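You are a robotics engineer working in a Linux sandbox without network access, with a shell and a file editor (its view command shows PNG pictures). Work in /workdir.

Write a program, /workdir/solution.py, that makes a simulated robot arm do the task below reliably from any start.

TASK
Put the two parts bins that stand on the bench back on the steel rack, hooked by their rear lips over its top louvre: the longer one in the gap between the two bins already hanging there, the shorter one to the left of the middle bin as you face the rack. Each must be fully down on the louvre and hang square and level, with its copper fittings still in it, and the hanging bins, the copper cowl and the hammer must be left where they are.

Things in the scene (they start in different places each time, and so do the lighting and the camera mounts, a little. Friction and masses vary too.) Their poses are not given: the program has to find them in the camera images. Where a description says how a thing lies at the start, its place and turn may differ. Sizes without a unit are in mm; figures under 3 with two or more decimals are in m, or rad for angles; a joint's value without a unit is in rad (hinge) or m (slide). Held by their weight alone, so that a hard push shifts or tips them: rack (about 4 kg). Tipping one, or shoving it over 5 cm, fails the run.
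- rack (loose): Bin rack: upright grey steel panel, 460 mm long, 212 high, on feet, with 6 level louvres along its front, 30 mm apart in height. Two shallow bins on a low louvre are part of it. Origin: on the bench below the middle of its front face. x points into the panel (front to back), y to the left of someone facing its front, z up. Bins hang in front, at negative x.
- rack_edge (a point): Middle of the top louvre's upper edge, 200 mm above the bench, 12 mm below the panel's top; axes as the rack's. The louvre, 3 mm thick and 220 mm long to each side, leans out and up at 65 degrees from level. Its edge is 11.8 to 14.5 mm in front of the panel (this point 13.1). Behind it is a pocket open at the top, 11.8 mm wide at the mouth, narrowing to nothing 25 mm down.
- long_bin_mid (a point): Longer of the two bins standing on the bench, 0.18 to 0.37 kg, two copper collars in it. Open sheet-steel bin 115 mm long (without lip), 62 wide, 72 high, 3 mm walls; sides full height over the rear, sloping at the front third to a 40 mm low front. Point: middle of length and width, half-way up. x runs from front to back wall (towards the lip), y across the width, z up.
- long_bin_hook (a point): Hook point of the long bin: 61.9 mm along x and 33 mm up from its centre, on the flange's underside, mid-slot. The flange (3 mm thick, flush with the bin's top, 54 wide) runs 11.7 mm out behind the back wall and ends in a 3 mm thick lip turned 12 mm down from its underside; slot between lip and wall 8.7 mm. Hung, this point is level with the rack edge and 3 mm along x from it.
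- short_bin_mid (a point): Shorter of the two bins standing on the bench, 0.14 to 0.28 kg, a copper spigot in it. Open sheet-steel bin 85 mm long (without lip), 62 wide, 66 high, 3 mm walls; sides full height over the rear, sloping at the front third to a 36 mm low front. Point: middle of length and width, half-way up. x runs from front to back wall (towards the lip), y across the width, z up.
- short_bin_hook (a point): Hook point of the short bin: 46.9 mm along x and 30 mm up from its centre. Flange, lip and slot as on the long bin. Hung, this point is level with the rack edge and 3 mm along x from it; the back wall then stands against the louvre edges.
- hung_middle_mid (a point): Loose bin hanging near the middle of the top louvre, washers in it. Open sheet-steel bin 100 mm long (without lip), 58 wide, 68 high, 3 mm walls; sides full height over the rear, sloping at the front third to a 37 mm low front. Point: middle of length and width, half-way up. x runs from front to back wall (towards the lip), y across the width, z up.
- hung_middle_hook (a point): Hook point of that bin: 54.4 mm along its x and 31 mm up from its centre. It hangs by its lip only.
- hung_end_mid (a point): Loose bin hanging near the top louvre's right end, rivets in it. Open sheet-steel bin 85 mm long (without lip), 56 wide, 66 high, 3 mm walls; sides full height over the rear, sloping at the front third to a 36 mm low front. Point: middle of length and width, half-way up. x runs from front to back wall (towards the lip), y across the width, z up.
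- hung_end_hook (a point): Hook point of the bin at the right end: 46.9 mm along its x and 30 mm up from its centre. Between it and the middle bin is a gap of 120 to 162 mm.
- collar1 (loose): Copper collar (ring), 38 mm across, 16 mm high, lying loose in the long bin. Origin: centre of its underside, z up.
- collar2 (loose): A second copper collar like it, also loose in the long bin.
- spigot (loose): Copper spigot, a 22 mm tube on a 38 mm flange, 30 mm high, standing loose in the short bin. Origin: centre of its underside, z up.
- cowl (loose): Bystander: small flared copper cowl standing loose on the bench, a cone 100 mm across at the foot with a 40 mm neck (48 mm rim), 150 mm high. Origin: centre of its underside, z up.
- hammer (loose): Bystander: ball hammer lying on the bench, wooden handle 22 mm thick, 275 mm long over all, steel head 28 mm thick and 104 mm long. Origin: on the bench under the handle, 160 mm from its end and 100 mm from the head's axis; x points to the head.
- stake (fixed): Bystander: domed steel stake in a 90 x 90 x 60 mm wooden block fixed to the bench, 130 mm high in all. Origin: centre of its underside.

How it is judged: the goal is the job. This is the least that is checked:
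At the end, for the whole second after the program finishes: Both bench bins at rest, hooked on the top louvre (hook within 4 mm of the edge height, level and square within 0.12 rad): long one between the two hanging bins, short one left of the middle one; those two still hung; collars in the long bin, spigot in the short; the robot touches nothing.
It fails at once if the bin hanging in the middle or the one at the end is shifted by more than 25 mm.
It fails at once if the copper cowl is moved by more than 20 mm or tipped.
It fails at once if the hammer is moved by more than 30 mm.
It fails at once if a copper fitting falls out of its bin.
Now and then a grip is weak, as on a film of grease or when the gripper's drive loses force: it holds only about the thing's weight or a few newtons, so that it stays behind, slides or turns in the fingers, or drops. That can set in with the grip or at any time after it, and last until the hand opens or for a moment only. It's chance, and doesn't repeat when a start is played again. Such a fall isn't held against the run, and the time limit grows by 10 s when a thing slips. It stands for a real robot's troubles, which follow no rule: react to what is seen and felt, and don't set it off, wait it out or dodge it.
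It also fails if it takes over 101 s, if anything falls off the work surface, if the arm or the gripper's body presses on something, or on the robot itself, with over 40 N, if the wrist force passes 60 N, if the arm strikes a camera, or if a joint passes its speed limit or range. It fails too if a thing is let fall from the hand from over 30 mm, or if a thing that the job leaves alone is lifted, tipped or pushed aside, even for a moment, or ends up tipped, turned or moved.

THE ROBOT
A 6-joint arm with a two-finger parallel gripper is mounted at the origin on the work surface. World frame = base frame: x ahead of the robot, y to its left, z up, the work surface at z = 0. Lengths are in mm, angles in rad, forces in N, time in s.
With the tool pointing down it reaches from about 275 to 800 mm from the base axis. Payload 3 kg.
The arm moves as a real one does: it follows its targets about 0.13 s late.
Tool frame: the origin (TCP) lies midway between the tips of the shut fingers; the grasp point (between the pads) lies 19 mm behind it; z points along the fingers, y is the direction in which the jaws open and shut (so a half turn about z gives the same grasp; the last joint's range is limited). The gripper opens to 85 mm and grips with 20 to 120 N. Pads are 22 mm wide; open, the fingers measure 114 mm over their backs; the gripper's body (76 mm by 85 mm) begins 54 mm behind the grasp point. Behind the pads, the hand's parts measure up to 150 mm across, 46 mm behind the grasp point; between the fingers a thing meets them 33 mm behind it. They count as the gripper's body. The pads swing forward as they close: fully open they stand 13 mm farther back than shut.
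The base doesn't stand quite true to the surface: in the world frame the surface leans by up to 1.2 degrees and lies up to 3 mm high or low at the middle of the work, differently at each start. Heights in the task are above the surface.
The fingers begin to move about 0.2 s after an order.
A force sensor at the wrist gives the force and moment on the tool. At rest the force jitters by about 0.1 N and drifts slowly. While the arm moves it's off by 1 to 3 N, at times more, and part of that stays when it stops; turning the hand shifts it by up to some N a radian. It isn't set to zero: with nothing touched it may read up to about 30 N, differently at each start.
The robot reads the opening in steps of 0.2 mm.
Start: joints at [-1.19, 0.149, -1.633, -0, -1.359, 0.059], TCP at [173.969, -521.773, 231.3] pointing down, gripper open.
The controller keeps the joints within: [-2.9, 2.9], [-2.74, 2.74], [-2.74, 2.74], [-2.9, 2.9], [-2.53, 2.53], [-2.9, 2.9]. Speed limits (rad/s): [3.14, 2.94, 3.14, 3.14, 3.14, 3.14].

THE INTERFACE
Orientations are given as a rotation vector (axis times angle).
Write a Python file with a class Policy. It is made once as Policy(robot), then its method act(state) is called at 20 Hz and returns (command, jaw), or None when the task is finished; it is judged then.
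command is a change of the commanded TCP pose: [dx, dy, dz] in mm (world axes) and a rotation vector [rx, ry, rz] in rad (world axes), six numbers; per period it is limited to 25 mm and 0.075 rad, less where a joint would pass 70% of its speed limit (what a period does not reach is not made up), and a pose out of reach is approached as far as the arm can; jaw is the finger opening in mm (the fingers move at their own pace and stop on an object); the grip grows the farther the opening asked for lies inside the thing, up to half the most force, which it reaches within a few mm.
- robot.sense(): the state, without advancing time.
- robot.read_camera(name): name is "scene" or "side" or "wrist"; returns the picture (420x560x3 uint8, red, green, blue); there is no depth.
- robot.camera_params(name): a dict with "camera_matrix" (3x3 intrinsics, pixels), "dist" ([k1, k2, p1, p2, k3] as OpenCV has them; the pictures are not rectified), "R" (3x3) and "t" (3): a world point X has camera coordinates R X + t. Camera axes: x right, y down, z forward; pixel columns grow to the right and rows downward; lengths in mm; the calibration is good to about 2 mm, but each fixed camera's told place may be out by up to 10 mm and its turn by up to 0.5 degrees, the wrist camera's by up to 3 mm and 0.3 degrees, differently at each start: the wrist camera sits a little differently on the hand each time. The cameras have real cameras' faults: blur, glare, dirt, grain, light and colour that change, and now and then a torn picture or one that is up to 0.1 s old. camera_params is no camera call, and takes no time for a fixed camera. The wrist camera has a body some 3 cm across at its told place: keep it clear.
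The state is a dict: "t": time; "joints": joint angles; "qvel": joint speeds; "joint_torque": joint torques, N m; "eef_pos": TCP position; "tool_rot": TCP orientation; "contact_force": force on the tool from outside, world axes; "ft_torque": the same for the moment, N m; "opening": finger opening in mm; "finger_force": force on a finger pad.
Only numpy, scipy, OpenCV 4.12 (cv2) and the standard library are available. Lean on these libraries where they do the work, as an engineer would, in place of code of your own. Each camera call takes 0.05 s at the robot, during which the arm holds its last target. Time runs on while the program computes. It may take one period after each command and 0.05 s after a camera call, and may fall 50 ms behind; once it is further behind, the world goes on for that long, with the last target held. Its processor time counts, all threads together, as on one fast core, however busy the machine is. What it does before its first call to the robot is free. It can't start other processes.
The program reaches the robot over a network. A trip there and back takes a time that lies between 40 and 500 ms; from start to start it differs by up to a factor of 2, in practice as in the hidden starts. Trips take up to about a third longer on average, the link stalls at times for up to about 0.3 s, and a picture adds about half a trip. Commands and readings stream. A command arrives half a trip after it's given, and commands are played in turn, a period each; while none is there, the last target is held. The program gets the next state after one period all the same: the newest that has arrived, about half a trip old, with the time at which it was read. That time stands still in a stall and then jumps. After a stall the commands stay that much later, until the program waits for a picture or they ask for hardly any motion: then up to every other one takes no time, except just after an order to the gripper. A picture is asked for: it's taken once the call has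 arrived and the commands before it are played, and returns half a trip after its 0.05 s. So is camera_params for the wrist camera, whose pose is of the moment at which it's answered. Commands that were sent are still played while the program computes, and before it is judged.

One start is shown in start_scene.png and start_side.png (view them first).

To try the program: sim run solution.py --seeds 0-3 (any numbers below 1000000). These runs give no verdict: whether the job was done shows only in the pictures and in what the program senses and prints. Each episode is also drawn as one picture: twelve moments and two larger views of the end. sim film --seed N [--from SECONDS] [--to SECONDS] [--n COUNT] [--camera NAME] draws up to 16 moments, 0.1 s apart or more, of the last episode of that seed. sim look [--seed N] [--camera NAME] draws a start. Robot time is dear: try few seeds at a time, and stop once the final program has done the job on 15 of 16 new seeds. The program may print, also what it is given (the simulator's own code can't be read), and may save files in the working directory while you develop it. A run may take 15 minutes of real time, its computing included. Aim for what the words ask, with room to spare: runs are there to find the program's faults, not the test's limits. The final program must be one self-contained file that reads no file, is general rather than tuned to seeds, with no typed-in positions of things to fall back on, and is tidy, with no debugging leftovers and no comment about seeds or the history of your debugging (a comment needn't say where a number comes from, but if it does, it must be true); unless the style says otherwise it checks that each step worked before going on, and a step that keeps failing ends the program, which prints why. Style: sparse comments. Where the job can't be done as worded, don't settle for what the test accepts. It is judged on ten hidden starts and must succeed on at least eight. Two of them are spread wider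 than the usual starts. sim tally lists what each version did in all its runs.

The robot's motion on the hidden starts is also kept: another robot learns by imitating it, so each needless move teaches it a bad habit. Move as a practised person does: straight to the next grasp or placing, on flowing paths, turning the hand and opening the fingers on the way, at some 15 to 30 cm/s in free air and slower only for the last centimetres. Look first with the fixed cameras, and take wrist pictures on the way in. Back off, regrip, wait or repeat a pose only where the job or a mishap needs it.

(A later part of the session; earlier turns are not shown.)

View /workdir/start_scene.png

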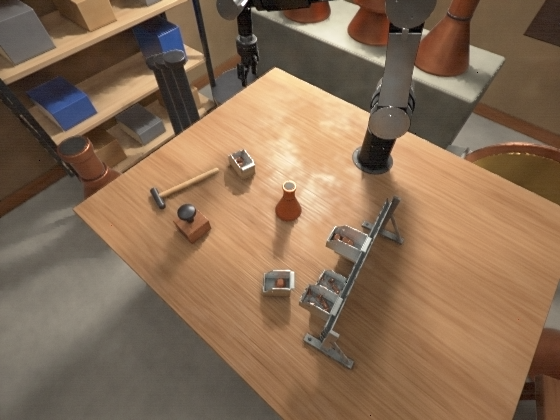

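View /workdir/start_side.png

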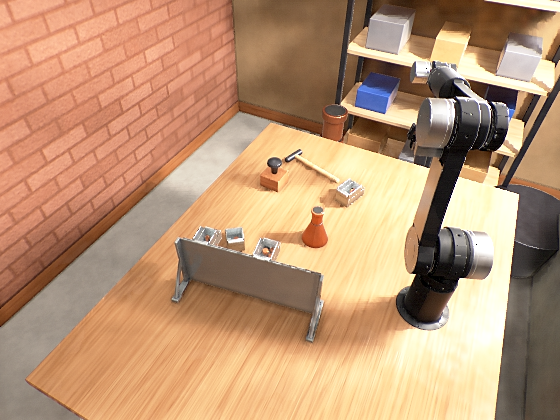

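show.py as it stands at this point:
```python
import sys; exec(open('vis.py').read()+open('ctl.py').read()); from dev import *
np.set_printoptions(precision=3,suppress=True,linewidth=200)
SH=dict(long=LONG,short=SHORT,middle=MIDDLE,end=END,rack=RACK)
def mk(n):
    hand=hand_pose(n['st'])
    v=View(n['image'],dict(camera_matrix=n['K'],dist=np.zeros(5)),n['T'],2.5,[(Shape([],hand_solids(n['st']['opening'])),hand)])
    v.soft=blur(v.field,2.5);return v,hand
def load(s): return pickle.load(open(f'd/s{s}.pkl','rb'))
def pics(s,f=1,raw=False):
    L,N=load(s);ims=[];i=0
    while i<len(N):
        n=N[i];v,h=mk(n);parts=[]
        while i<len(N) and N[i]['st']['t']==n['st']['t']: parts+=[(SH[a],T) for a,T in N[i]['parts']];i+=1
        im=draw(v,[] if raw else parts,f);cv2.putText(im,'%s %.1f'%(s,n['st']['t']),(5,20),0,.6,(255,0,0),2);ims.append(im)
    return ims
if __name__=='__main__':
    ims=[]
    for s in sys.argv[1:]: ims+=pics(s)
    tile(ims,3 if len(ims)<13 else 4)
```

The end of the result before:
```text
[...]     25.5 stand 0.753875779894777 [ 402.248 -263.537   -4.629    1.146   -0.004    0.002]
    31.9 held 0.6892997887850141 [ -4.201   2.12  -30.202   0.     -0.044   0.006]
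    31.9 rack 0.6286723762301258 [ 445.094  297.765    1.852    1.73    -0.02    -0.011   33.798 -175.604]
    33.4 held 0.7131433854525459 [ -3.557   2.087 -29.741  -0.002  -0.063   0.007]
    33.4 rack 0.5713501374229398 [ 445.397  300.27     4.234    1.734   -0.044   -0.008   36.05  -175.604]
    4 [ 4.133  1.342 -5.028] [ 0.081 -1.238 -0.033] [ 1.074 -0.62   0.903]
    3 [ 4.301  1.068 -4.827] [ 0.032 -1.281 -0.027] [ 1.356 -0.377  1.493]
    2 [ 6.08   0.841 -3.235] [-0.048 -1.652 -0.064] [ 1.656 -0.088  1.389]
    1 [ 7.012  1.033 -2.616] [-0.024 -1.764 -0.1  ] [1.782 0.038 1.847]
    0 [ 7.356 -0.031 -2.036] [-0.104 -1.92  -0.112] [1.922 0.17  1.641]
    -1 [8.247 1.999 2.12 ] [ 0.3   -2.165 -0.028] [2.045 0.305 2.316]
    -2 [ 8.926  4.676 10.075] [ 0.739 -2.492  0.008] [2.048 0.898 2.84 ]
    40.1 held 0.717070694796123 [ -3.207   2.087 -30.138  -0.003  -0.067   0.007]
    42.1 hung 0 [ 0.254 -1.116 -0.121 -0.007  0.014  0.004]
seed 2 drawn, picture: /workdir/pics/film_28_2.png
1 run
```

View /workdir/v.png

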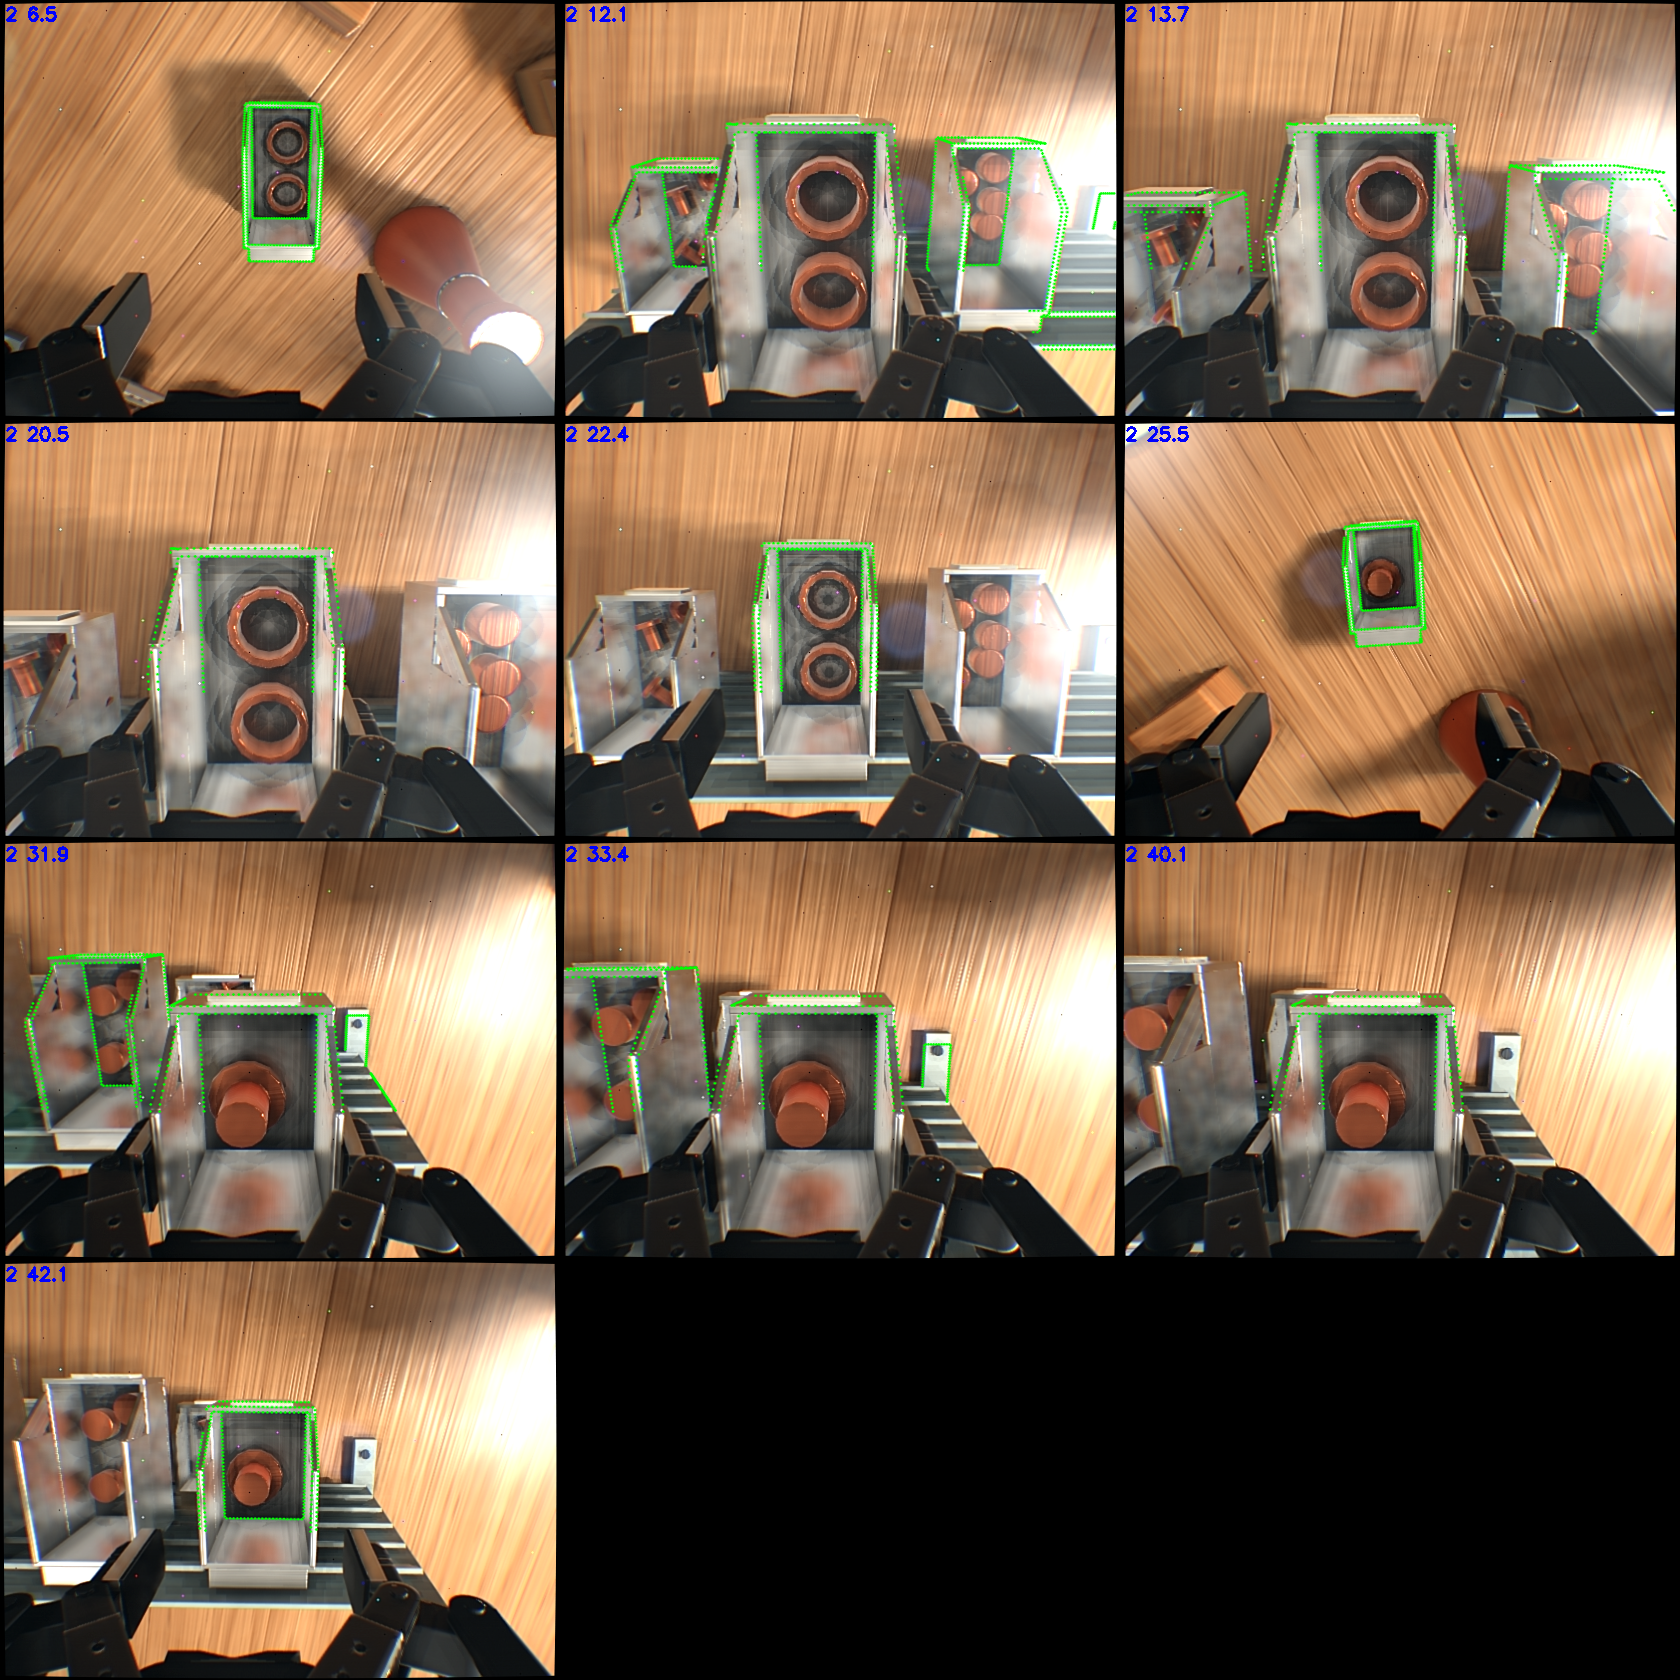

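```bash
cd /workdir; cat > t4.py <<'E'
from show import *
L,N=load(2)
v,h=mk(N[1]);v2,_=mk(N[6])
tile([draw(v,[],4,(140,100,365,400)),draw(v2,[],4,(345,130,570,430))[:1200,:860].copy()],2) if 0 else None
a=draw(v,[],4,(140,100,365,400));b=draw(v2,[],4,(170,100,395,400))
tile([a,b],2)
a=draw(v,[],3,(0,120,560,380));v3,_=mk(N[8]);b=draw(v3,[],3,(0,100,560,360))
tile([a,b],1,'v2.png')
for st,tg,j in L[::4]:
    if st['t']<23: print('%.2f'%st['t'],st['eef_pos'].round(1),tg[:3].round(1),j,st['opening'],'%.1f'%st['finger_force'],st['contact_force'].round(1))
E
python3 t4.py
```

View /workdir/v.png

View /workdir/v2.png

```text
0.00 [ 173.9 -521.5  230.8] [ 174.1 -521.3  230.7] 82.0 85.47 0.0 [-0.2 -1.5 -6.4]
3.26 [ 173.9 -521.5  230.7] [ 181.4 -512.1  230.4] 82.0 85.47 0.0 [-0.  -1.6 -6.5]
3.48 [ 173.9 -521.5  230.8] [ 203.  -485.2  229.2] 82.0 85.47 0.0 [-0.2 -1.6 -6.1]
3.66 [ 180.5 -511.8  229.7] [ 235.  -445.2  227.5] 82.0 81.928 0.0 [-1.  -2.7 -6.9]
3.87 [ 204.7 -482.3  229.2] [ 267.9 -404.   225.8] 82.0 81.928 0.0 [-0.5 -2.2 -5.4]
4.06 [ 234.1 -445.7  228.1] [ 300.8 -362.8  224.1] 82.0 81.928 0.0 [ 1.3 -1.8 -7.7]
4.23 [ 261.7 -411.2  226.8] [ 333.7 -321.7  222.3] 82.0 81.928 0.0 [-0.5 -1.5 -6.2]
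4.47 [ 299.6 -363.9  224.9] [ 366.7 -280.5  220.6] 82.0 81.928 0.0 [-0.9 -0.4 -6.2]
4.66 [ 330.9 -324.8  223.4] [ 399.6 -239.4  218.9] 82.0 81.928 0.0 [ 0.3 -0.9 -5.6]
4.73 [ 341.9 -311.1  222.8] [ 432.5 -198.2  217.1] 82.0 81.928 0.0 [ 1.  -1.9 -5. ]
5.08 [ 388.9 -250.2  221.8] [ 465.4 -157.1  215.4] 82.0 81.928 0.0 [-0.1 -1.8 -6.5]
5.27 [ 411.6 -218.9  218.5] [ 498.3 -115.9  213.7] 82.0 81.928 0.0 [ 0.4 -1.4 -6.3]
5.47 [ 444.5 -178.3  217.2] [531.1 -75.  211.9] 82.0 81.928 0.0 [-0.3 -1.8 -6.5]
5.67 [ 477.3 -137.4  215.8] [556.1 -43.7 210.6] 82.0 81.928 0.0 [ 0.4 -1.8 -7.4]
5.87 [510.3 -96.6 214.3] [566.9 -30.2 210. ] 82.0 81.928 0.0 [-0.6 -3.3 -6.4]
6.04 [537.9 -63.  213. ] [567.7 -29.3 210. ] 82.0 81.928 0.0 [-0.3  0.2 -5.9]
6.74 [567.6 -29.4 210.6] [566.9 -30.  202.9] 82.0 81.928 0.0 [-0.2 -1.1 -6.4]
6.97 [567.6 -29.3 210.4] [563.9 -33.  173.4] 82.0 81.928 0.0 [-0.3 -1.2 -6.5]
7.18 [568.8 -29.3 206.9] [559.7 -37.1 123.5] 82.0 81.928 0.0 [-0.  -1.1 -4.8]
7.38 [565.4 -29.8 177. ] [557.7 -39.1  73.2] 82.0 81.928 0.0 [-0.5 -0.7 -5.4]
7.57 [561.6 -32.4 131.1] [557.5 -39.3  43. ] 82.0 81.928 0.0 [ 0.3 -0.9 -5.5]
7.77 [558.8 -34.7  80.2] [557.5 -39.3  32.2] 82.0 81.928 0.0 [-1.4 -0.7 -7.2]
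7.97 [557.9 -35.6  46.8] [557.5 -39.3  31.9] 52.0 81.928 0.0 [ 0.  -1.6 -6.5]
8.16 [557.7 -38.   34.1] [557.5 -39.3  31.9] 52.0 81.928 0.0 [-0.  -1.2 -6.4]
8.35 [557.9 -39.3  33. ] [557.5 -39.3  31.9] 52.0 78.53999999999999 0.0 [ 0.  -1.  -6.4]
8.57 [558.4 -39.7  33.2] [557.5 -39.3  31.9] 52.0 61.292 69.8 [-2.6 -2.5 27.3]
8.78 [558.4 -39.7  33.2] [557.5 -39.3  31.9] 52.0 61.292 69.8 [-2.6 -2.7 27.9]
8.97 [558.4 -39.7  33.2] [557.5 -39.3  35.4] 52.0 61.292 69.8 [-2.6 -2.8 27.8]
9.18 [558.4 -39.7  33.2] [557.5 -39.3  58. ] 52.0 61.292 69.8 [-2.7 -2.5 27.6]
9.38 [558.3 -39.7  33.3] [557.5 -39.3 102.8] 52.0 61.292 66.7 [ 2.7 -2.2 -3.4]
9.57 [551.4 -39.5  49. ] [557.5 -39.3 155.9] 52.0 61.292 65.9 [ -0.2  -2.  -12.4]
9.76 [553.9 -39.6  90.3] [557.4 -38.9 203.7] 52.0 61.292 65.9 [ -0.4  -1.8 -11.4]
9.98 [555.3 -39.6 135.4] [556.6 -30.2 234.8] 52.0 61.292 65.9 [ -0.2  -1.2 -11.1]
10.13 [555.  -39.6 171.3] [554.4  -8.8 252.3] 52.0 61.292 65.9 [  0.2  -2.1 -10. ]
10.36 [555.5 -39.5 217.4] [550.9  26.5 256.5] 52.0 61.292 65.9 [ 0.3 -2.9 -9.7]
10.58 [554.5 -21.4 245.2] [546.1  75.  256.1] 52.0 61.292 65.9 [  0.9  -1.8 -10. ]
10.78 [552.    7.5 253.9] [541.2 124.4 255.8] 52.0 61.292 65.9 [  0.4  -1.6 -10.1]
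10.97 [548.9  51.5 256. ] [536.3 173.8 255.5] 52.0 61.292 65.9 [ 0.3 -1.  -9.7]
11.18 [543.  100.6 258.1] [532.  216.1 255.2] 52.0 61.292 65.9 [ -0.5  -1.2 -10.3]
11.37 [538.9 148.1 259.6] [529.9 237.6 255. ] 52.0 61.292 65.9 [ -0.6  -2.9 -10.8]
11.56 [534.6 193.3 259.2] [529.6 240.8 255. ] 52.0 61.292 65.9 [  0.2  -1.4 -10.3]
12.45 [529.6 240.6 255.6] [529.2 240.6 252. ] 52.0 61.292 65.9 [  0.   -2.1 -10.5]
12.66 [529.6 240.7 255.5] [526.5 239.  231.9] 52.0 61.292 65.9 [ -0.2  -1.9 -10.3]
12.85 [529.8 240.4 255.1] [522.3 236.6 200.4] 52.0 61.292 65.9 [-0.5 -1.8 -8.6]
13.06 [527.3 238.9 232.8] [520.2 235.4 185.3] 52.0 61.292 65.9 [ 0.2 -2.1 -9.6]
13.25 [522.  236.3 201.4] [520.1 235.3 184.2] 52.0 61.292 65.9 [ -0.4  -0.6 -10.3]
13.94 [520.4 235.3 185.1] [520.2 236.6 179. ] 52.0 61.292 65.9 [ -0.2  -1.7 -10.5]
14.15 [519.9 235.  184.4] [520.2 237.6 172.1] 52.0 61.292 65.9 [ -0.2  -1.6 -10.3]
14.36 [520.6 236.2 179.7] [519.9 239.1 167.3] 52.0 61.292 65.9 [ -0.2  -2.  -10. ]
14.52 [520.3 236.3 173.6] [519.9 239.6 166.5] 52.0 61.292 66.2 [ 0.1 -6.9 -6. ]
14.76 [520.8 236.6 170.6] [519.8 239.8 166.5] 52.0 61.292 68.3 [ -5.1 -16.   14. ]
14.96 [520.9 236.7 169.8] [519.8 239.8 166.5] 52.0 61.292 68.5 [ -4.5 -17.1  13.9]
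15.15 [520.9 236.7 169.8] [519.8 239.8 166.5] 52.0 61.292 68.5 [ -5.2 -17.5  14.3]
15.35 [520.9 236.7 169.8] [519.8 239.8 166. ] 52.0 61.292 68.5 [ -5.4 -17.6  13.7]
15.55 [520.9 236.7 169.8] [519.8 239.8 165.5] 52.0 61.292 68.5 [ -4.9 -17.6  14. ]
15.76 [520.9 236.7 169.8] [519.8 239.8 165.5] 52.0 61.292 68.5 [ -5.  -17.5  14.2]
15.96 [520.9 236.7 169.8] [519.8 239.8 165.5] 52.0 61.292 68.7 [ -6.1 -18.9  14.2]
16.17 [520.9 236.7 169.8] [519.8 239.8 165. ] 52.0 61.292 68.7 [ -6.1 -19.1  14.1]
16.33 [520.9 236.7 169.8] [519.8 239.8 164.5] 52.0 61.292 68.7 [ -6.2 -18.9  14.2]
16.55 [521.1 236.9 168.7] [519.8 239.8 164.5] 52.0 61.292 68.6 [ -3.7 -15.4  11.9]
16.75 [521.2 237.1 167.9] [519.8 239.8 164.5] 52.0 61.292 68.9 [ -5.6 -13.9  13.4]
16.94 [521.2 237.1 167.9] [519.8 239.8 164. ] 52.0 61.292 68.9 [ -5.4 -13.8  13.4]
17.13 [521.2 237.1 167.9] [519.8 239.8 163.5] 52.0 61.292 68.9 [ -5.4 -14.   13.2]
17.34 [521.2 237.1 167.9] [519.8 239.8 163.5] 52.0 61.292 68.9 [ -5.6 -14.   13.5]
17.56 [521.3 237.1 167.6] [519.8 239.8 163.5] 52.0 61.292 69.2 [ -5.8 -14.9  17. ]
17.75 [521.3 237.1 167.6] [519.8 239.8 163. ] 52.0 61.292 69.2 [ -6.  -14.7  16.6]
17.95 [521.3 237.1 167.6] [519.8 239.8 162.5] 52.0 61.292 69.2 [ -6.  -15.   16.7]
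18.17 [521.3 237.1 167.6] [519.8 239.8 162.5] 52.0 61.292 69.3 [ -6.6 -15.5  17. ]
18.35 [521.5 237.1 167.2] [519.8 239.8 162.5] 52.0 61.292 70.3 [ -5.3 -16.8  25.6]
18.55 [521.5 237.1 167.2] [519.8 239.8 162. ] 52.0 61.292 70.3 [ -5.7 -16.4  25.5]
18.74 [521.5 237.1 167.2] [519.8 239.8 161.5] 52.0 61.292 70.3 [ -5.4 -16.5  25.8]
18.96 [521.5 237.1 167.2] [519.8 239.8 161.5] 52.0 61.292 70.3 [ -6.  -16.8  26. ]
19.16 [521.5 237.1 167.2] [519.8 239.8 161.5] 52.0 61.292 70.6 [ -7.7 -17.9  26.2]
19.36 [521.5 237.1 167.2] [519.8 239.8 161. ] 52.0 61.292 70.6 [ -7.6 -17.9  26.2]
19.53 [521.5 237.1 167.2] [519.8 239.8 160.5] 52.0 61.292 70.6 [ -7.4 -17.9  26.2]
19.74 [521.5 237.1 167.2] [519.8 239.8 160.5] 52.0 61.292 70.6 [ -8.6 -18.9  27.9]
19.96 [522.  237.  166.8] [519.8 239.8 160.5] 52.0 61.292 71.4 [ -8.5 -17.7  32.4]
20.54 [522.  237.  166.8] [519.8 239.8 160.5] 73.0 61.292 71.4 [ -8.2 -17.8  32.2]
20.74 [522.  237.  166.8] [519.8 239.8 160.5] 73.0 61.292 71.4 [ -8.7 -17.9  32.4]
20.95 [522.4 237.9 165.2] [519.8 239.8 160.5] 73.0 67.14399999999999 0.0 [ 0.8 -2.4 -4.2]
21.14 [521.1 238.9 161.1] [519.8 239.8 161.7] 73.0 72.99600000000001 0.0 [-0.2 -1.3 -6.6]
21.33 [520.7 239.4 161. ] [519.8 239.8 177.6] 73.0 72.99600000000001 0.0 [-0.4 -1.3 -5.9]
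21.55 [520.2 239.8 160.8] [519.8 239.8 211. ] 73.0 72.99600000000001 0.0 [ 0.3 -1.5 -6.5]
21.75 [516.3 237.6 169.3] [519.8 239.8 232.3] 73.0 72.99600000000001 0.0 [-0.8 -2.5 -7.2]
21.93 [519.1 239.3 204.1] [519.8 239.8 235.5] 73.0 72.99600000000001 0.0 [ 0.1 -2.7 -5.7]
22.54 [519.5 239.7 235.4] [519.1 236.6 235.3] 82.0 72.99600000000001 0.0 [-0.3 -2.4 -6.2]
22.73 [519.7 239.7 235.6] [514.3 214.8 234.2] 82.0 72.99600000000001 0.0 [-0.5 -1.8 -6. ]
22.93 [519.6 238.2 239.4] [504.9 172.1 231.9] 82.0 81.774 0.0 [ 0.  -1.4 -5.6]
```

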